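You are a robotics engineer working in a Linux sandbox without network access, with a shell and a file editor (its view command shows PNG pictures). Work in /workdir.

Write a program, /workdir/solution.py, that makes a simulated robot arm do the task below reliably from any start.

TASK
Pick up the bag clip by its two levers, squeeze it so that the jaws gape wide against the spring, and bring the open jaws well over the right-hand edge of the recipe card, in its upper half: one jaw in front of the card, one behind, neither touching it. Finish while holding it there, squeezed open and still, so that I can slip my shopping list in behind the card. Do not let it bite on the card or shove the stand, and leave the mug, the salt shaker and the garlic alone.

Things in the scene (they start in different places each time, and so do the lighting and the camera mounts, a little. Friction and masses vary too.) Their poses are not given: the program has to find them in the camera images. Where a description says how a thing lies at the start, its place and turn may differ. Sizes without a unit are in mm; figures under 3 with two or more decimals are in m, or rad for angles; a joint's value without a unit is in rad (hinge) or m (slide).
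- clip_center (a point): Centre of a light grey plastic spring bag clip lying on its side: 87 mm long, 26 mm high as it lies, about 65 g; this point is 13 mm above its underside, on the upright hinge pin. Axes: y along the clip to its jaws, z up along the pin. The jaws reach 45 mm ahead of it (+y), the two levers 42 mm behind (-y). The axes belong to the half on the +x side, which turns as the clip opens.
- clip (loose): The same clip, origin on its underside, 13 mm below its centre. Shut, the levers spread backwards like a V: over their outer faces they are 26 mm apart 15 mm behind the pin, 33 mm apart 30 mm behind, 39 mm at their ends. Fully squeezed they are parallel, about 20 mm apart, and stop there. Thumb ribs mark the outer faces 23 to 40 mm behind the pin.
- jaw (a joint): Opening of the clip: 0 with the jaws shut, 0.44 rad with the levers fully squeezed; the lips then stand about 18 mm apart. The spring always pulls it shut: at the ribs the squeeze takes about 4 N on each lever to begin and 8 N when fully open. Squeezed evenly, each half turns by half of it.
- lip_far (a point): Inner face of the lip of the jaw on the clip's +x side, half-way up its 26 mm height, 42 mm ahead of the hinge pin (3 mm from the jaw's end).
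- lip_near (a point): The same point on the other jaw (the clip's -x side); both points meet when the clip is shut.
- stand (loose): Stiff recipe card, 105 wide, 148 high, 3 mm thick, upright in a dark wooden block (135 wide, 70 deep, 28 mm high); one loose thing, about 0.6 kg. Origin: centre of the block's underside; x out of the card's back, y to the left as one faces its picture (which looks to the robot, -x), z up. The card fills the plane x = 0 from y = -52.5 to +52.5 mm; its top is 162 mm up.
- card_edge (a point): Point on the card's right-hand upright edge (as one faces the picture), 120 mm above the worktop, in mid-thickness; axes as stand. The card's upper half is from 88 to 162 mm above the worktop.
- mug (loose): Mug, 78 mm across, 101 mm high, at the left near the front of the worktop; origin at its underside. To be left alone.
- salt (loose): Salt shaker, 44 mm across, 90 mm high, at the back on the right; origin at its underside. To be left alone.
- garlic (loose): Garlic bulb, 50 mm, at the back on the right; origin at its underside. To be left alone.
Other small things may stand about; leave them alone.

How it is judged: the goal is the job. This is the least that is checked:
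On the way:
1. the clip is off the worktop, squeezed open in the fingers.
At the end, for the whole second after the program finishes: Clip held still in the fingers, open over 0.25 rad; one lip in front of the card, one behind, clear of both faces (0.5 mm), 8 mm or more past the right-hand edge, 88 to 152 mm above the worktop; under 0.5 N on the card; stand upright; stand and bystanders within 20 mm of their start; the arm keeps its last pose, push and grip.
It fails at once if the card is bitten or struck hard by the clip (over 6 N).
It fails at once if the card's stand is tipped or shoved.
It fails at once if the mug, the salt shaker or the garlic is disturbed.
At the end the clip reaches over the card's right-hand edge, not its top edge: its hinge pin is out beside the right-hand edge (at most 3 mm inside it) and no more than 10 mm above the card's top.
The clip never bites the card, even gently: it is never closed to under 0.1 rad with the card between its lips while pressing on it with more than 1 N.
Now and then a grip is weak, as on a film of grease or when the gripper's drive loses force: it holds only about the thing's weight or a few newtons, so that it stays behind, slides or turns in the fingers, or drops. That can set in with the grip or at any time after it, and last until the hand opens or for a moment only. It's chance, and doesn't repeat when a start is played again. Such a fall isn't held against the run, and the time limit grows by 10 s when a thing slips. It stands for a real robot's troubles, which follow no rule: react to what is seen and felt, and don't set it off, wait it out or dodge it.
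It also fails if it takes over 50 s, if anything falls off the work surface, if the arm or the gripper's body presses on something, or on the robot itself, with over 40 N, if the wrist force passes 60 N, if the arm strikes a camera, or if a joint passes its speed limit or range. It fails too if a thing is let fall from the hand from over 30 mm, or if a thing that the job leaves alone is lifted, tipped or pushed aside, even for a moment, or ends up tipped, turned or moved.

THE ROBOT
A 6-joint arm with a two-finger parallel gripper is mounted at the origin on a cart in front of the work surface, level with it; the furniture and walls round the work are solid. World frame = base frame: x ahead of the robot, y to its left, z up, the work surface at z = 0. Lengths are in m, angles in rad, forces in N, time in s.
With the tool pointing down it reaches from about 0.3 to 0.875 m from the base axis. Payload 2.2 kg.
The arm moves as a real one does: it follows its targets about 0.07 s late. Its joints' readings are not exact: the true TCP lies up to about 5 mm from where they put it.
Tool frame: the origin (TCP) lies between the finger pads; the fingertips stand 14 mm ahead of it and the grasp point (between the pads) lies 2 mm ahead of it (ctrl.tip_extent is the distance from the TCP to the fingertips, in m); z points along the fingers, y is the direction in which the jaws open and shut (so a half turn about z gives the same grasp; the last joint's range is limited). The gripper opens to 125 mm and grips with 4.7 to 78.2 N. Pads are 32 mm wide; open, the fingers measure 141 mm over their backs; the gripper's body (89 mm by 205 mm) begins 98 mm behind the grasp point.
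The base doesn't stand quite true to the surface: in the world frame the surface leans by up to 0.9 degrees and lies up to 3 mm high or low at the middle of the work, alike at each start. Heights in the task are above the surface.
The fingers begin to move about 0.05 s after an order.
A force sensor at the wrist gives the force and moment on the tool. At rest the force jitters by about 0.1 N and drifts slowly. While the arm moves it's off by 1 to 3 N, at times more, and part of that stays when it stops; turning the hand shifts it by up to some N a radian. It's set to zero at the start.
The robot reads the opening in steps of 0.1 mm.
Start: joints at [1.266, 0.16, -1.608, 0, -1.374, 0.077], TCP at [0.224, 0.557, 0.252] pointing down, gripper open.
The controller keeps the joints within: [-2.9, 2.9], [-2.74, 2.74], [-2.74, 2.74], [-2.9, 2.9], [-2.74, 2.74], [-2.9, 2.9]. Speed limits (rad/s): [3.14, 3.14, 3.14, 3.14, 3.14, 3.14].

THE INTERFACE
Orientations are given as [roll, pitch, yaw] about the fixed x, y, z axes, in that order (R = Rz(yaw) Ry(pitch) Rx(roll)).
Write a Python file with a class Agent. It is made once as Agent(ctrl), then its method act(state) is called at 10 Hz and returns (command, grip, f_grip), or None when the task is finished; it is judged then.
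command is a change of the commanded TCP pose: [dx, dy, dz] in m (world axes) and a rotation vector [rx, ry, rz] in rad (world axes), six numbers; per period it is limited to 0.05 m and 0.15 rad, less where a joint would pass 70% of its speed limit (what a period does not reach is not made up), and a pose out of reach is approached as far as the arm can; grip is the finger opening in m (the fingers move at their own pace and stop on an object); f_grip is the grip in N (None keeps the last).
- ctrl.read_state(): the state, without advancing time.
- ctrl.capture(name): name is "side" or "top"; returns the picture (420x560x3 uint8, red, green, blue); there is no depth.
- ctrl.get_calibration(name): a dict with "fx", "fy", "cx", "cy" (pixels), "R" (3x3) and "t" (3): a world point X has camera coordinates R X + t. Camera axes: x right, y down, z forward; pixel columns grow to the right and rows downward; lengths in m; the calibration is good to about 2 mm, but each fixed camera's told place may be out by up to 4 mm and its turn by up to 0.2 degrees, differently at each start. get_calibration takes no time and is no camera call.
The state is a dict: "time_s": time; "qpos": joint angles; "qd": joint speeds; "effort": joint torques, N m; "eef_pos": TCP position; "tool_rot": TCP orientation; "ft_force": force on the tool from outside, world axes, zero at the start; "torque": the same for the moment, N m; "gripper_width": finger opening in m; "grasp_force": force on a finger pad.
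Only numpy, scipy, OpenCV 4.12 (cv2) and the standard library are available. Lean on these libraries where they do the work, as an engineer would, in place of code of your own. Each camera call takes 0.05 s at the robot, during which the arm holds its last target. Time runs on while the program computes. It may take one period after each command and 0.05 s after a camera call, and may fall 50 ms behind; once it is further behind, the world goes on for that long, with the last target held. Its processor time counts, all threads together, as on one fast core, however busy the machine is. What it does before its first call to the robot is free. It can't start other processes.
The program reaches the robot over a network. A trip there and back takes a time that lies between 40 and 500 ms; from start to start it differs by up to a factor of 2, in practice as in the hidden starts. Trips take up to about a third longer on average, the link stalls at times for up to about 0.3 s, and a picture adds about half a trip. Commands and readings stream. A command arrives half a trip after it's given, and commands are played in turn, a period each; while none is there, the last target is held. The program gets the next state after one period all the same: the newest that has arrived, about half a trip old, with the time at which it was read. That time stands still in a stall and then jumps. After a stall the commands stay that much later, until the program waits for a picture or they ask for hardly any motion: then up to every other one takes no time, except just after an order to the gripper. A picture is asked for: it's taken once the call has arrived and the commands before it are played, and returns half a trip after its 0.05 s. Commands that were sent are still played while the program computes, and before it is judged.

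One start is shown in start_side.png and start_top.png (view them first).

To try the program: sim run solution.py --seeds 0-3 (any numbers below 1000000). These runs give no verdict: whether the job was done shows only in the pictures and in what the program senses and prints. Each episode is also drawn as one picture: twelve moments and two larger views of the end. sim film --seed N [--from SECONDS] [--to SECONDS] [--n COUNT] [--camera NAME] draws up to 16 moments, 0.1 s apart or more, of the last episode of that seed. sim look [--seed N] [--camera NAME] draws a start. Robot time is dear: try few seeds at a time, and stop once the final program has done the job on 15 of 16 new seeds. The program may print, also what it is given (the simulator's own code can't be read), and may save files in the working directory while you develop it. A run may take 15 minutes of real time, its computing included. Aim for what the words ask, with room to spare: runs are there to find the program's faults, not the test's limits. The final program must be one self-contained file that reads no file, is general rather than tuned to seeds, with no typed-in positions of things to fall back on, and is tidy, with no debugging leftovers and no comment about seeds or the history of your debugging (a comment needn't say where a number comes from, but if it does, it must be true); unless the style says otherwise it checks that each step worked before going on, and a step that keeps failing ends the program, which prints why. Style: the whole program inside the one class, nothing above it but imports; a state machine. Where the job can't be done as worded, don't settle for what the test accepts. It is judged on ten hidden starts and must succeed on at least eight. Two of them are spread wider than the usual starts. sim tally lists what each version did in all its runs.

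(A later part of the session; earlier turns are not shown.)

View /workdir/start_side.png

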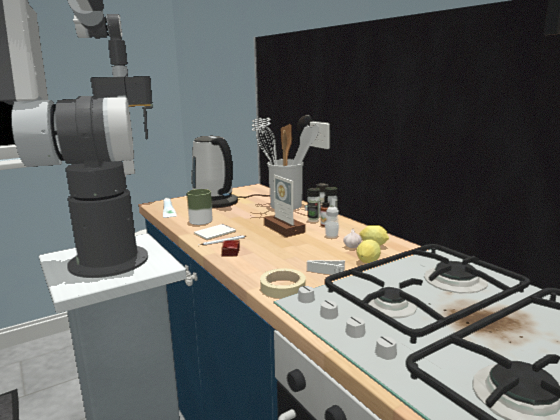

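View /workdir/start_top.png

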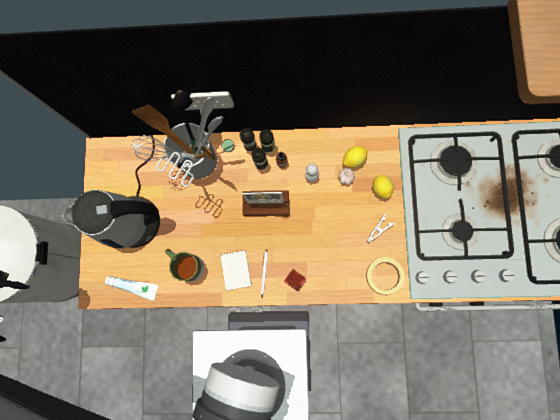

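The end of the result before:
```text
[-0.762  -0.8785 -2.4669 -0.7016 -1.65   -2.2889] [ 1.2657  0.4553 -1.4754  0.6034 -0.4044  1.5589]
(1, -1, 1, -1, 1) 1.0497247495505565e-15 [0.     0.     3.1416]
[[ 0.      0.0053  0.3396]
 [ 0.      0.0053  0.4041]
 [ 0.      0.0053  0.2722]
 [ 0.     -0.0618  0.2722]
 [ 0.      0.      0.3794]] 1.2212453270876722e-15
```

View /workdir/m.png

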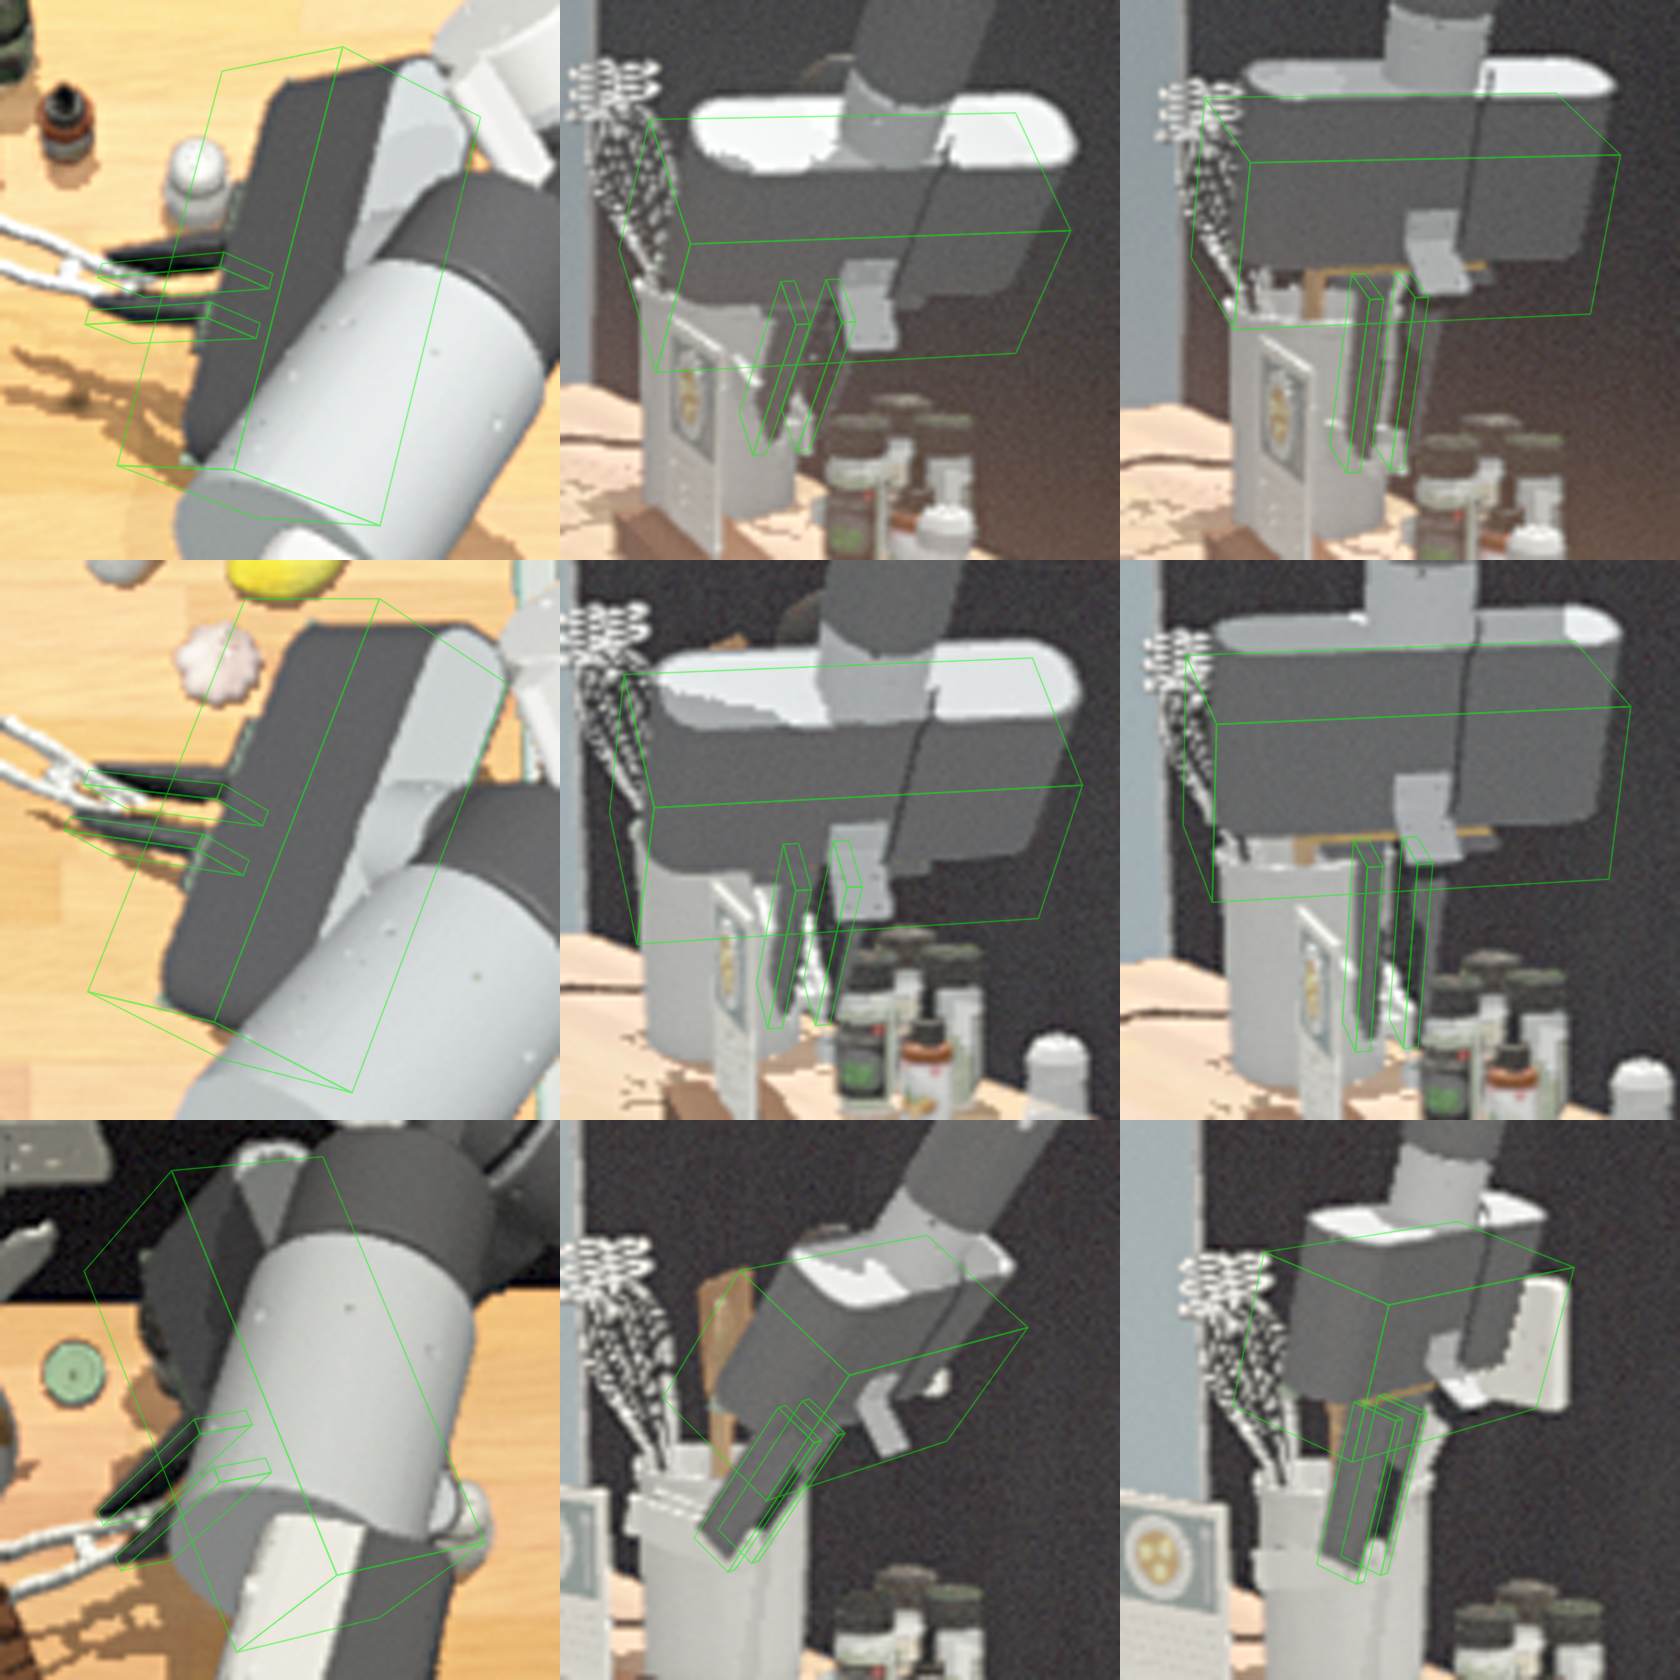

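```bash
cd /workdir; python3 - <<'E'
s=open('solution.py').read()
tail=s[s.index('    @staticmethod\n    def wood_colour'):]
head='''import itertools
from collections import Counter, deque

import cv2
import numpy as np
from scipy.optimize import least_squares
from scipy.spatial.transform import Rotation


class Agent:
    """Squeezes the bag clip open and holds it over the right-hand edge of the card.

    A state machine. Each state is a method that checks the step before it, queues
    a motion and names the next state, which runs once the arm is at rest:

        survey > approach > descend > squeeze > carry > aim > insert > verify > done

    If the clip had to be picked up with the hand at an awkward angle:

        carry > set_down > lower > release > regrasp > squeeze

    After a slip or a missed grasp:

        recover > set_down > lower > release > stand_clear > look_again > approach

    Neither the cameras nor the arm are accurate enough for the gap between the
    lips, so the held clip is measured against the card in the same two cameras.

    A hand pose is (x, y, z, heading, lean). The heading is where the clip's jaws
    point; the lean tips the hand back from upright, away from the jaws.
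    """

    PERIOD = 0.1
    SPEED, TURN_RATE = 0.40, 1.05           # in free space
    FEELING_SPEED = 0.010                   # slow enough to stop on contact despite the network's delay
    MAX_TRIES = 4

    # Grasp
    GRIP_FORCE, GRIP_STEP = 35.0, 0.014
    SQUEEZED_WIDTH = (0.0155, 0.0225)
    GRASP_BEHIND_PIN = 0.029
    LEVER_HALF_SPREAD, CLIP_HEIGHT = 0.0195, 0.026
    TIP_CLEARANCE = 0.003
    TRAVEL_HEIGHT, CARRY_HEIGHT = 0.22, 0.155

    # Leaning back shows the jaws to the top camera and keeps the gripper's body
    # away from the card and from whatever stands round it.
    MIN_LEAN, GRASP_LEAN, HOLD_LEAN, LOOK_LEAN = np.radians([12, 30, 35, 40])
    MAX_LEAN_TO_BASE = np.radians(16)       # more would straighten the wrist
    MAX_RISE = np.radians(8)                # how far the jaws may point upwards at the end
    MAX_DROOP = np.radians(14)              # more means that the clip has turned in the fingers

    # Hold
    GRIP_POINT, LIP_POINT = np.array([-0.032, 0, 0.004]), np.array([0.042, 0, 0])
    LIP_HEIGHT, LIP_DEPTH = 0.133, 0.021
    CARD_WIDTH, CARD_TOP = 0.105, 0.162

    # Vision
    MAP_ORIGIN, MAP_SIZE, MAP_STEP = np.array([0.17, -0.66]), (210, 380), 0.003
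    OVERSAMPLING = 5

    def __init__(self, ctrl):
        cv2.setNumThreads(1)
        self.ctrl = ctrl
        self.shut_clip, self.open_clip = self.clip_shape(0.0), self.clip_shape(0.44)
        self.fingers = [self.finger_shape(side) for side in (-1, 1)]
        self.cams = {name: dict(ctrl.get_calibration(name)) for name in ("top", "side")}
        self.now = ctrl.read_state()
        self.state = "survey"
        self.tries = Counter()

        self.path = deque()
        self.idle = 0
        self.pose = np.r_[self.now["eef_pos"], self.now["tool_rot"][2], 0.0]
        self.commanded = (self.pose[:3], Rotation.from_euler("xyz", self.now["tool_rot"]))
        self.flipped = False                # the tool's x axis points away from the jaws
        self.grip = self.grip_goal = self.open_width = self.now["gripper_width"]
        self.force_limit = self.rest_force = None
        self.touched = self.holding = self.over_card = self.regrasping = False

        self.background = self.pictures = None
        self.stand = self.camera_bias = self.card_heading = None
        self.clip = self.grasp = self.obstacles = self.parking = None
        self.hold = np.zeros(7)             # see held_clip

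    def act(self, state):
        self.now = state
        self.watch()
        while not self.path and self.at_rest():
            if self.state in ("done", "failed"):
                return None
            self.force_limit = None
            self.state = getattr(self, self.state)()
        return self.next_command(), self.grip, self.GRIP_FORCE

    def watch(self):
        """Break off the motion when the grip gives way or the hand touches something."""
        if self.holding and not self.squeezed():
            self.path.clear()
            self.force_limit = None
            self.state = self.recover("the grip gave way")
        elif self.force_limit and np.linalg.norm(self.now["ft_force"] - self.rest_force) > self.force_limit:
            self.force_limit, self.touched = None, True
            self.path = deque([np.r_[self.now["eef_pos"], self.pose[3:]] + (0, 0, 0.002, 0, 0)])
            self.pause(0.4)

    # ------------------------------------------------------------------ states

    def survey(self):
        """Find the stand, and keep the pictures as background for the held clip."""
        if self.out_of_tries("survey"):
            return self.fail("the card's stand was not found")
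        self.background = self.pictures = self.take_pictures()
        return "approach" if self.find_stand() else "survey"

    def approach(self):
        """Find the clip and bring the open fingers over its levers."""
        self.clip = self.find_clip()
        if self.clip is None:
            if self.out_of_tries("find clip"):
                return self.fail("no clip was found lying on its side on the worktop")
            return "look_again"
        if self.out_of_tries("grasp"):
            return self.fail("no firm hold on the clip after several tries")
        self.obstacles = np.vstack([self.card_points(), self.tall_things()])
        self.grasp = self.plan_grasp()
        if self.grasp is None:
            return self.fail("there is no room for the hand round the clip")
        self.grip_goal = self.open_width
        self.move(self.at_height(self.grasp, self.TRAVEL_HEIGHT))
        self.move(self.at_height(self.grasp, self.grasp[2] + self.CLIP_HEIGHT + 0.002))
        return "descend"

    def descend(self):
        self.guard(5.0)
        self.move(self.grasp, self.FEELING_SPEED)
        return "squeeze"

    def squeeze(self):
        if self.touched and self.pose[2] > self.grasp[2] + 0.009:
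            print("A finger came down on something; trying again, opened wider")
            self.tries["finger blocked"] += 1
            return "stand_clear"
        self.grasp = self.pose
        self.hold = np.zeros(7)
        self.grip_goal = 0.0
        self.pause(1.0)
        return "carry"

    def carry(self):
        """Lift the clip and hold it up to the cameras, in line with the card."""
        if not self.squeezed():
            if self.idle < 4:               # the reading may be late
                self.pause(0.1)
                return "carry"
            print("The levers did not squeeze together; trying again")
            return "release"
        self.holding = True
        if self.grasp[4] < self.MIN_LEAN:
            self.regrasping = True
            return "set_down"
        self.travel(np.r_[self.card_point(-0.110, self.CARRY_HEIGHT), self.card_heading, self.LOOK_LEAN])
        return "aim"

    def aim(self):
        """Measure the held clip and line its mouth up with the card's edge."""
        self.hold, jaws = self.measure_hold(spread=0.007)
        if jaws == "missing" or self.has_slipped():
            return self.recover("the clip has shifted in the fingers")
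        if jaws == "hidden":
            if self.out_of_tries("aim"):
                return self.fail("the held clip cannot be seen from above")
            self.move(self.pose + (0, -0.015, 0.005, 0, 0.05))
            return "aim"
        self.move(self.pose_for_lips(-0.018), 0.1)
        return "insert"

    def insert(self):
        self.over_card = True
        self.guard(4.0)
        self.move(self.pose_for_lips(self.LIP_DEPTH), 0.04)
        return "verify"

    def verify(self):
        """Check that the card lies well inside the mouth, midway between the lips."""
        if not self.touched:
            self.hold, jaws = self.measure_hold(spread=0.001)
            if jaws == "missing" or self.has_slipped():
                return self.recover("the clip has shifted in the fingers")
            miss = self.now["eef_pos"] - self.pose_for_lips(self.LIP_DEPTH)[:3]
            miss = Rotation.from_euler("z", -self.stand[2]).apply(miss)
            if np.all(np.abs(miss) < (0.0035, 0.007, 0.014)):
                self.pause(0.2)             # for a fresh reading of the grip
                return "done"
        if self.out_of_tries("insert"):
            self.withdraw()
            return self.fail("the jaws could not be placed clear of the card")
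        print("The jaws are not centred on the card; aiming again")
        self.withdraw()
        return "carry"

    def recover(self, reason):
        """Get away from the card, and put the clip down if it is still in the fingers."""
        print("Starting over:", reason)
        self.holding = self.regrasping = False
        self.withdraw()
        return "set_down"

    def set_down(self):
        """Bring the clip over a free patch of the worktop."""
        if self.now["gripper_width"] < 0.004:
            return "stand_clear"
        if not self.regrasping and np.linalg.norm(self.pose[:2] - self.grasp[:2]) < 0.005:
            self.parking = self.grasp
        else:
            self.parking = self.plan_parking()
            self.travel(self.at_height(self.parking, self.CARRY_HEIGHT))
        hanging = 0.075 * np.sin(max(self.hold[5], 0))
        self.move(self.at_height(self.parking, self.parking[2] + hanging + 0.008), 0.25)
        return "lower"

    def lower(self):
        if self.now["gripper_width"] < 0.004:
            return "stand_clear"
        self.guard(12.0)
        self.move(self.at_height(self.parking, self.parking[2] + 0.008), 0.03)
        self.move(self.parking, self.FEELING_SPEED)
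        return "release"

    def release(self):
        self.holding = False
        self.grip_goal = self.open_width
        self.pause(0.7)
        return "regrasp" if self.regrasping else "stand_clear"

    def regrasp(self):
        """Swing the open fingers back round the levers of the clip that they have just put down."""
        self.regrasping = False
        if self.parking is self.grasp:
            return self.fail("there is no free place in which to take a better hold of the clip")
        self.touched = False
        self.move(self.with_lean(self.parking, self.GRASP_LEAN))
        return "squeeze"

    def stand_clear(self):
        """Swing the arm out of the top camera's view of the worktop."""
        self.move(self.at_height(self.pose, self.TRAVEL_HEIGHT))
        swing = 0.7 - np.arctan2(self.pose[1], self.pose[0])
        self.move(np.array([0.42 * np.cos(0.7), 0.42 * np.sin(0.7), 0.25, self.pose[3] + swing, 0]))
        return "look_again"

    def look_again(self):
        self.pictures = self.take_pictures()
        return "approach"

    def withdraw(self):
        if self.over_card:
            self.over_card = False
            outwards = self.card_point(-0.05, 0) - self.card_point(0, 0)
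            self.move(self.pose + np.r_[outwards, 0, 0], 0.2)

    def fail(self, reason):
        print("Giving up:", reason)
        self.holding = False
        return "failed"

    def out_of_tries(self, step):
        self.tries[step] += 1
        return self.tries[step] > self.MAX_TRIES

    def squeezed(self):
        return self.SQUEEZED_WIDTH[0] < self.now["gripper_width"] < self.SQUEEZED_WIDTH[1]

    def has_slipped(self):
        return abs(self.hold[5]) > self.MAX_DROOP or np.linalg.norm(self.hold[3:5]) > 0.018

    # ------------------------------------------------------------------ motion

    def guard(self, limit):
        """Have the next motion stop if the wrist force changes by more than `limit`."""
        self.force_limit, self.rest_force, self.touched = limit, np.array(self.now["ft_force"]), False

    def at_rest(self):
        """Whether the arm has arrived. What it has fallen short by is commanded again."""
        position, turn = np.array(self.now["eef_pos"]), Rotation.from_euler("xyz", self.now["tool_rot"])
        there = (np.linalg.norm(position - self.commanded[0]) < 0.0025
                 and (turn * self.commanded[1].inv()).magnitude() < 0.015)
        if there or self.state == "failed":
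            return np.abs(self.now["qd"]).max() < 0.03 or self.idle > 15
        if self.idle > 15:
            if self.out_of_tries("arrive"):
                self.state = self.fail("the arm does not reach its target")
                return True
            goal, self.pose = self.pose, np.r_[position, self.pose[3:]]
            self.commanded, self.idle = (position, turn), 0
            self.move(goal, 0.05)
        return False

    def move(self, goal, speed=SPEED):
        """Queue a straight move with a smooth start and stop."""
        start = self.path[-1] if self.path else self.pose
        change = goal - start
        cruise = max(np.linalg.norm(change[:3]) / speed, np.linalg.norm(change[3:]) / self.TURN_RATE, 0.001)
        ramp = min(0.5, np.sqrt(cruise / 2))
        times = (np.arange(np.ceil((max(cruise, ramp) + ramp) / self.PERIOD)) + 0.5) * self.PERIOD
        rates = np.minimum(np.minimum(times, times[::-1]), ramp)
        self.path.extend(start + share * change for share in np.cumsum(rates) / rates.sum())

    def travel(self, goal):
        """Carry the clip to a pose at carrying height, by way of a higher level if it passes the card."""
        route = np.linspace(self.pose[:2], goal[:2], 30)
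        gap = np.linalg.norm(route[:, None] - self.card_points()[:, :2], axis=2).min()
        height = self.CARRY_HEIGHT if gap > 0.1 else self.TRAVEL_HEIGHT
        for pose in (self.at_height(self.pose, height), self.at_height(goal, height), goal):
            self.move(pose, 0.3)

    def pause(self, seconds):
        self.path.extend([self.path[-1] if self.path else self.pose] * round(seconds / self.PERIOD))

    def next_command(self):
        self.grip += np.clip(self.grip_goal - self.grip, -self.GRIP_STEP, self.GRIP_STEP)
        pose = self.path.popleft() if self.path else self.pose
        self.idle = 0 if self.path else self.idle + 1
        turn = self.hand_turn(pose) * Rotation.from_euler("xz", [np.pi, np.pi * self.flipped])
        command = np.r_[pose[:3] - self.commanded[0], (turn * self.commanded[1].inv()).as_rotvec()]
        self.pose, self.commanded = pose, (pose[:3], turn)
        return command

    @staticmethod
    def hand_turn(pose):
        """Hand axes: x towards the clip's jaws, y from pad to pad, z up the fingers."""
        return Rotation.from_euler("yz", [-pose[4], pose[3]])

    @staticmethod
    def at_height(pose, z):
        return np.r_[pose[:2], z, pose[3:]]

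    @staticmethod
    def wrap(angle):
        return (angle + np.pi) % (2 * np.pi) - np.pi

    # ---------------------------------------------------------------- planning

    def card_point(self, depth, height):
        """The point of the card's plane that lies `depth` inside its right-hand edge."""
        x, y, yaw = self.stand
        along = depth - self.CARD_WIDTH / 2
        return np.array([x - along * np.sin(yaw), y + along * np.cos(yaw), height])

    def card_points(self):
        return np.array([self.card_point(depth, height) for depth in np.linspace(0, self.CARD_WIDTH, 12)
                         for height in np.linspace(0.07, self.CARD_TOP, 10)])

    def grasp_pose(self, x, y, heading, lean):
        """The hand pose that takes the levers of a clip lying at (x, y)."""
        back = self.GRASP_BEHIND_PIN + 0.006 * np.sin(lean)
        lowest_corner = self.ctrl.tip_extent * np.cos(lean) + 0.016 * abs(np.sin(lean))
        return np.array([x - back * np.cos(heading), y - back * np.sin(heading),
                         self.TIP_CLEARANCE + lowest_corner, heading, lean])

    def with_lean(self, grasp, lean):
        return grasp + self.grasp_pose(0, 0, grasp[3], lean) - self.grasp_pose(0, 0, *grasp[3:])

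    def body_clearance(self, pose):
        """Distance from the gripper's body, and the bracket on it, to the nearest obstacle."""
        local = self.hand_turn(pose).inv().apply(self.obstacles - pose[:3])
        outside = np.vstack([np.c_[np.abs(local[:, :2]) - half_size, 0.096 - local[:, 2]]
                             for half_size in ((0.0445, 0.1025), (0.062, 0.025))])
        return np.linalg.norm(np.maximum(outside, 0), axis=1).min()

    def plan_grasp(self):
        """The grasp that leans back furthest while the gripper's body stays clear, or None."""
        x, y, heading = self.clip
        left, right = self.finger_places()
        self.open_width = left + right
        x, y = np.array([x, y]) + (left - right) / 2 * np.array([-np.sin(heading), np.cos(heading)])
        outwards = np.cos(heading - np.arctan2(y, x))
        poses = [self.grasp_pose(x, y, heading, lean) for lean in self.GRASP_LEAN - np.radians(range(0, 71, 5))
                 if lean * outwards < self.MAX_LEAN_TO_BASE or lean < 0]
        pose = max(poses, key=lambda option: min(self.body_clearance(option), 0.018))
        if self.body_clearance(pose) < 0.006:
            return None
        pose[:2] += self.camera_bias
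        return self.choose_wrist_side(pose)

    def finger_places(self):
        """How far left and right of the clip's axis the pads come down: midway in a narrow gap."""
        x, y, heading = self.clip
        things = self.map_cells()[self.taken_cells()] - (x, y)
        along, across = (things @ Rotation.from_euler("z", heading).as_matrix()[:2, :2]).T
        beside = across[np.abs(along + self.GRASP_BEHIND_PIN + 0.005) < 0.035]
        gaps = np.array([np.min(side[side > 0], initial=1.0) for side in (beside, -beside)])
        places = np.clip((self.LEVER_HALF_SPREAD + gaps - 0.012) / 2, 0.027, 0.036)
        return places + 0.004 * self.tries["finger blocked"]

    def choose_wrist_side(self, grasp):
        """Of the two equal grasps, take the one with less travel that suits the last joint's range."""
        def last_joint(place, heading, flipped):
            return self.wrap(np.arctan2(place[1], place[0]) - heading - np.pi * flipped)

        def cost(flipped):
            first = last_joint(grasp, grasp[3], flipped)
            final = last_joint(self.card_point(-0.2, 0), card_heading, flipped)
            return abs(first - self.now["qpos"][5]) + abs(final - first) + 100 * (abs(first) > 2.1)

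        card_heading = self.stand[2] + np.pi / 2
        flipped = min((False, True), key=cost)
        self.pose = self.pose + (0, 0, 0, np.pi * (self.flipped - flipped), 0)
        self.flipped = flipped
        self.card_heading = self.wrap(card_heading + np.pi * flipped) - np.pi * flipped
        heading = np.arctan2(grasp[1], grasp[0]) - last_joint(grasp, grasp[3], flipped) - np.pi * flipped
        return np.r_[grasp[:3], heading, grasp[4]]

    def plan_parking(self):
        """The nearest pose that puts the clip down with room all round; failing that, where it came from."""
        room = cv2.distanceTransform(np.uint8(~self.taken_cells()), cv2.DIST_L2, 5) * self.MAP_STEP
        cells, room = self.map_cells()[::5, ::5], room[::5, ::5]
        spots = cells[(room > 0.07) & (np.linalg.norm(cells, axis=2) > 0.4)]
        for x, y in sorted(spots, key=lambda spot: np.linalg.norm(spot - self.pose[:2])):
            pose = self.at_height(self.grasp_pose(x, y, self.card_heading, self.grasp[4]), self.grasp[2])
            if min(self.body_clearance(pose), self.body_clearance(self.with_lean(pose, self.GRASP_LEAN))) > 0.02:
                return pose
        return self.grasp

    def held_clip(self, pose, hold):
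        """Centre and orientation of the held clip as the cameras would see it.

        `hold` says how it differs from the plan: the hand's offset (x, y, z), the
        clip's slide over the pads (forwards, up), its droop and its sideways skew.
        """
        centre = np.array([0, 0, self.CLIP_HEIGHT / 2])
        planned = self.grasp_pose(0, 0, 0, self.grasp[4])
        in_hand = self.hand_turn(planned).inv().apply(centre + self.GRIP_POINT - planned[:3] + (hold[3], 0, hold[4]))
        turn = self.hand_turn(pose + (0, 0, 0, hold[6], -self.grasp[4] - hold[5]))
        return pose[:3] + hold[:3] + self.hand_turn(pose).apply(in_hand) - turn.apply(self.GRIP_POINT), turn

    def pose_for_lips(self, depth):
        """The hand pose that centres the lips on the card's plane, `depth` inside its edge."""
        pose = np.array([0, 0, 0, self.card_heading, min(self.HOLD_LEAN, self.grasp[4] + self.MAX_RISE)])
        centre, turn = self.held_clip(pose, self.hold)
        return np.r_[self.card_point(depth, self.LIP_HEIGHT) - centre - turn.apply(self.LIP_POINT), pose[3:]]

    # -------------------------------------------------------------- perception

    def take_pictures(self):
        return {name: self.ctrl.capture(name).astype(np.float32) for name in self.cams}

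    def find_stand(self):
        """Place the stand by the top camera, and shift the side camera to agree on it."""
        shape = self.stand_shape()
        chart = self.worktop_map(self.cams["top"], self.darkness(self.pictures["top"]), 0.028)
        score, pose = self.search(chart, shape, np.arange(-1.2, 1.21, 0.1))
        if score < 0.4:
            return False

        def standing(p, shift=0):
            return self.placed(shape, np.r_[p[:2], 0] + shift, Rotation.from_euler("z", p[2]))

        def view_of(name):
            picture = self.pictures[name]
            return self.view(name, np.dstack([0.5 * picture, 1.5 * self.greyness(picture)]), standing(pose), 7)

        for _ in range(2):
            view = view_of("top")
            pose = self.fit(lambda p: self.mismatch(view, standing(p)), pose, (0.001, 0.001, 0.02),
                            [self.shifts(0.015, 3)])
        view = view_of("side")
        image_axes = np.asarray(self.cams["side"]["R"])[:2]
        shift = self.fit(lambda s: self.mismatch(view, standing(pose, s @ image_axes)), np.zeros(2), (0.001, 0.001),
                         [self.shifts(0.015, 2)])
        if np.linalg.norm(shift) > 0.025:
            return False
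        self.cams["side"]["t"] = self.cams["side"]["t"] + np.r_[shift, 0]
        self.camera_bias = shift[0] / 2 * image_axes[0, :2]     # for the arm, believe both cameras equally
        self.stand = pose
        return True

    def find_clip(self):
        """(x, y, heading) of the clip on the worktop, or None."""
        grey = self.greyness(self.pictures["top"])
        chart = self.worktop_map(self.cams["top"], grey / 255, 0.024)
        score, pose = self.search(chart, self.shut_clip, np.arange(0, 2 * np.pi, 0.1))
        if score < 0.62:
            return None

        def lying(p):
            return self.placed(self.shut_clip, np.r_[p[:2], self.CLIP_HEIGHT / 2], Rotation.from_euler("z", p[2]))

        view = self.view("top", grey, lying(pose), 4)
        return self.fit(lambda p: self.mismatch(view, lying(p)), pose, (0.001, 0.001, 0.02))

    def measure_hold(self, spread):
        """Fit fingers and clip to new pictures, expecting them within about `spread` of the last estimate.

        Returns the hold and whether the jaws were "seen", "hidden" by the arm or "missing".
        """
        pictures = self.take_pictures()
        pose = np.r_[self.ctrl.read_state()["eef_pos"], self.pose[3:]]
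        hand = self.hand_turn(pose)

        def scene(name, hold):
            cam = self.cams[name]
            from_left = hand.inv().apply(-np.asarray(cam["R"]).T @ cam["t"] - pose[:3])[1] > 0
            far, near = (self.placed(finger, pose[:3] + hold[:3], hand)
                         for finger in self.fingers[::1 if from_left else -1])
            return self.joined([far, self.placed(self.open_clip, *self.held_clip(pose, hold)), near])

        def shadowless(picture):
            return np.dstack([self.greyness(picture), 120 * picture[..., 2] / (picture[..., 0] + 5)])

        droops = np.outer(np.arange(0, 1.6, 0.15), np.eye(7)[5])
        hidden = self.behind_arm(pictures["top"])
        views = {
            "top": self.view("top", shadowless(pictures["top"]), scene("top", self.hold), 7,
                             shadowless(self.background["top"]), hidden),
            "side": self.view("side", 0.6 * pictures["side"],
                              self.joined([scene("side", self.hold + droop) for droop in droops]), 6,
                              0.6 * self.background["side"])}
        expected = np.array([spread, spread, min(spread, 0.004), spread, min(spread, 0.004), 0.5, 0.01])

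        def residual(hold):
            pixels = [self.mismatch(view, scene(name, hold)) for name, view in views.items()]
            return np.concatenate(pixels + [2 * (hold - self.hold) / expected])

        hold = self.fit(residual, self.hold, [0.001] * 5 + [0.02] * 2, [self.shifts(2.2 * spread, 7), droops])

        centre, turn = self.held_clip(pose, hold)
        jaw_tops = [(x, side * (0.008 + 0.08 * x), 0.013) for x in np.linspace(0.01, 0.04, 8) for side in (-1, 1)]
        pixels = self.project(self.cams["top"], centre + turn.apply(jaw_tops)).astype(np.float32)[None]
        covered, grey = (cv2.remap(np.float32(image), pixels, None, cv2.INTER_LINEAR)
                         for image in (hidden, self.greyness(pictures["top"])))
        return hold, "hidden" if covered.mean() > 0.25 else "seen" if np.mean(grey > 55) > 0.7 else "missing"

    def behind_arm(self, picture):
        """Pixels of a top picture that lie under the broad, colourless parts of the robot."""
        changed = np.abs(picture - self.background["top"]).max(axis=2) > 12
        colourless = np.uint8(changed & (picture[..., 2] > 0.75 * picture[..., 0]))
        broad = cv2.morphologyEx(colourless, cv2.MORPH_OPEN, cv2.getStructuringElement(cv2.MORPH_ELLIPSE, (21, 21)))
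        return cv2.dilate(broad, np.ones((3, 3))) > 0

    def clutter(self, picture):
        """Pixels that are too grey, too dark or too red to be bare worktop."""
        red, green, _ = self.wood_colour(picture)
        r, g = picture[..., 0] / red, picture[..., 1] / green
        return (self.greyness(picture) > 65) | (r < 0.3) | (g < 0.65 * r)

    def taken_cells(self):
        """Map of where something other than the clip stands."""
        picture = self.pictures["top"]
        red, green, _ = self.wood_colour(picture)
        yellow = (picture[..., 1] / green > 1.13 * picture[..., 0] / red) & (picture[..., 0] < 250)
        taken = self.worktop_map(self.cams["top"], np.float32(self.clutter(picture) | yellow), 0.025) > 0.5

        def inside(pose, half_size):
            local = (self.map_cells() - pose[:2]) @ Rotation.from_euler("z", pose[2]).as_matrix()[:2, :2]
            return np.all(np.abs(local) < half_size, axis=2)

        return taken & ~inside(self.clip, (0.054, 0.029)) | inside(self.stand, (0.035, 0.0675))

    def tall_things(self):
        """Tops of the columns over the worktop, up to the mug's height, that neither camera sees through."""
        solid = {name: cv2.morphologyEx(np.float32(self.clutter(picture)), cv2.MORPH_CLOSE, np.ones((3, 3)))
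                 for name, picture in self.pictures.items()}
        height = np.zeros(self.MAP_SIZE[::-1])
        standing = self.taken_cells()
        for z in np.arange(0.05, 0.101, 0.01):
            for name, cam in self.cams.items():
                standing &= self.worktop_map(cam, solid[name], z) > 0.5
            height[standing] = z
        height[self.taken_cells() & (height == 0)] = 0.05
        return np.c_[self.map_cells()[height > 0], height[height > 0]]

'''
tail=tail.replace('''    def fit(residual, start, steps, scan=()):
        """Least squares from `start`, after a coarse grid scan over each group of parameters in `scan`."""
''','''    def shifts(reach, size):
        """A coarse grid over the first two of `size` parameters."""
        ticks = 0.003 * np.arange(-round(reach / 0.003), round(reach / 0.003) + 1)
        return np.array(list(itertools.product(ticks, ticks))) @ np.eye(2, size)

    @staticmethod
    def fit(residual, start, steps, scans=()):
        """Least squares from `start`, after moving it by the best offset of each scan in turn."""
        for offsets in scans:
            start = min(start + offsets, key=lambda guess: np.sum(residual(guess) ** 2))

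''')
i=tail.index('            return np.stack([(scaled');j=tail.index('    def view(')
tail=tail[:i]+'''            return np.stack([(scaled(u + step) - scaled(u - step)) / 2 for step in np.eye(len(u))], axis=1)

        result = least_squares(scaled, np.zeros(len(start)), jacobian, x_scale=4.0, ftol=1e-4, max_nfev=15)
        return start + result.x * steps

'''+tail[j:]
tail=tail.replace("margin, background=None):","margin, background=None, hidden=None):").replace('''<= margin
''','''<= margin
        if hidden is not None:
            view["near"] &= ~hidden[low[1]:high[1], low[0]:high[0]]
''')
tail=tail.replace('''    @classmethod
    def stand_shape''','''    @classmethod
    def finger_shape(cls, side):
        """One finger on the squeezed clip, in hand axes."""
        tip, shank = [(-14, 9.2), (-14, 13), (22, 21), (22, 9.2)], [(22, 10), (22, 21), (80, 22), (80, 11)]
        parts = [cls.prism(np.multiply(outline, (1, side)), (-15, 15), 3, 3) for outline in (tip, shank)]
        return cls.placed(cls.joined(parts), 0, Rotation.from_euler("y", -np.pi / 2))

    @classmethod
    def stand_shape''')
open('solution.py','w').write(head+tail)
E
cat > h.py <<'E'
from u import *
import glob,time
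from solution import Agent
E=[e for e in (pickle.load(open(f,'rb')) for f in sorted(glob.glob('data/e_*'))) if e['shots']]
rows=[]
for e in E:
    r=[]
    for pose,p in e['shots']:
        A=Agent(Ctrl(dict(cal_top=e['cams']['top'],cal_side=e['cams']['side'],top=[p['top']],side=[p['side']],st=dict(D[0]['st'],eef_pos=pose[:3]))))
        A.pose=pose;A.grasp=e['grasp'];A.background=e['bg'];t=time.process_time()
        h,j=A.measure_hold(.007);print((h*1000).round(1),j,round(time.process_time()-t,2),e['bias']*1000)
        sh=A.joined([A.placed(A.open_clip,*A.held_clip(pose,h))]+[A.placed(f,pose[:3]+h[:3],A.hand_turn(pose)) for f in A.fingers])
        im=p['top'].copy();im[A.behind_arm(im)]*=(1,.5,1)
        r+=[over(A,'top',im,sh),over(A,'side',p['side'],sh,20,8)]
    rows.append(np.hstack(r))
cv2.imwrite('m.png',np.vstack(rows))
ims=[]
for i,d in enumerate(D):
    A=Agent(Ctrl(d));t=time.process_time();r=A.survey();r2=A.approach();A.pose=A.grasp;t1=time.process_time()
    print(i,r2,A.stand,np.degrees(A.grasp[4]).round(),round(A.body_clearance(A.grasp),3),A.finger_places(),A.plan_parking(),'%.2f %.2f'%(t1-t,time.process_time()-t1))
    im=d['top'][0][...,::-1].copy();T=A.tall_things()
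    for p,z in zip(A.project(A.cams['top'],T).astype(int),T[:,2]):
        if 0<=p[0]<560 and 0<=p[1]<420: im[p[1],p[0]]=(255,0,0) if z<.075 else (0,255,0) if z<.095 else (0,0,255)
    ims.append(im[100:330,100:480])
cv2.imwrite('m2.png',np.vstack([np.hstack(ims[i:i+4]) for i in (0,4,8)]))
E
python3 h.py
```

View /workdir/m.png

View /workdir/m2.png

```text
[   7.1   -2.1    4.     6.2   -6.  -104.9  -20.5] seen 0.62 [-3.3134  2.0884 -0.    ]
[   6.8   -2.9    6.5    6.    -7.5 -206.5   -6. ] seen 0.65 [-3.3134  2.0884 -0.    ]
[  9.6  -0.1   4.8   2.7  -5.1 -28.9  -3.2] hidden 0.62 [-3.3134  2.0884 -0.    ]
[  6.6   1.1   3.8  -0.3  -4.2 -38.6 -17.1] seen 0.78 [-1.0243  0.6914  0.    ]
[  5.7  -1.1   2.    1.5  -3.3 -48.6 -21.1] seen 0.71 [-1.0243  0.6914  0.    ]
[  4.4  -3.2   5.3   2.5  -5.7  -4.3 -17.1] seen 0.8 [-1.0243  0.6914  0.    ]
[ -0.5   0.9   6.4   0.8  -7.3 -38.6 -15.1] seen 0.52 [ 2.9613 -1.9577 -0.    ]
[ 1.3  2.   6.2  0.7 -6.2 -3.9  3.4] hidden 0.66 [ 2.9613 -1.9577 -0.    ]
[ 2.1  4.2  6.1  0.2 -6.9 -4.2 -0.3] hidden 0.78 [ 2.9613 -1.9577 -0.    ]
0 descend [ 0.5178 -0.0613 -0.3893] 5.0 0.024 [0.036 0.036] [ 0.4438 -0.2373  0.0183  1.1815  0.0873] 1.05 0.08
1 descend [0.5027 0.1504 0.3603] 15.0 0.052 [0.036 0.036] [ 0.4508 -0.3136  0.0207  1.9311  0.2618] 2.23 0.05
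2 descend [ 0.4621  0.0044 -0.3264] 25.0 0.041 [0.036 0.036] [ 0.4749 -0.3299  0.0225  1.2444  0.4363] 1.08 0.05
3 descend [ 0.4861 -0.0312 -0.3178] 5.0 0.02 [0.036 0.036] [ 0.4608 -0.238   0.0183 -5.0302  0.0873] 1.06 0.05
4 descend [ 0.4935 -0.0341 -0.3398] 30.0 0.034 [0.036 0.036] [ 0.4143 -0.3452  0.0231 -5.0522  0.5236] 1.07 0.05
5 descend [0.4842 0.0563 0.2946] 30.0 0.031 [0.036 0.036] [ 0.4343 -0.2856  0.0231 -4.4178  0.5236] 1.48 0.06
6 descend [0.4752 0.0875 0.0222] -5.0 0.02 [0.036 0.036] [ 0.4556 -0.1635  0.0183 -4.6902 -0.0873] 1.41 0.07
7 descend [ 0.4587  0.0888 -0.2181] 20.0 0.029 [0.036 0.036] [ 0.3883 -0.2553  0.0216  1.3527  0.3491] 1.89 0.05
8 descend [0.4867 0.0109 0.2294] 30.0 0.033 [0.036 0.036] [ 0.4323 -0.3162  0.0231 -4.483   0.5236] 1.48 0.05
9 descend [ 0.5435  0.0099 -0.2543] 15.0 0.061 [0.036  0.0315] [ 0.4023 -0.3146  0.0207  1.3165  0.2618] 1.02 0.10
10 descend [ 0.4653  0.0678 -0.1416] 30.0 0.018 [0.036 0.036] [ 0.4505 -0.3317  0.0231 -4.8539  0.5236] 1.04 0.05
11 descend [ 0.4706 -0.083   0.0748] -20.0 0.025 [0.0321 0.036 ] [ 0.352  -0.2519  0.0216  1.6456 -0.3491] 1.52 0.09
```

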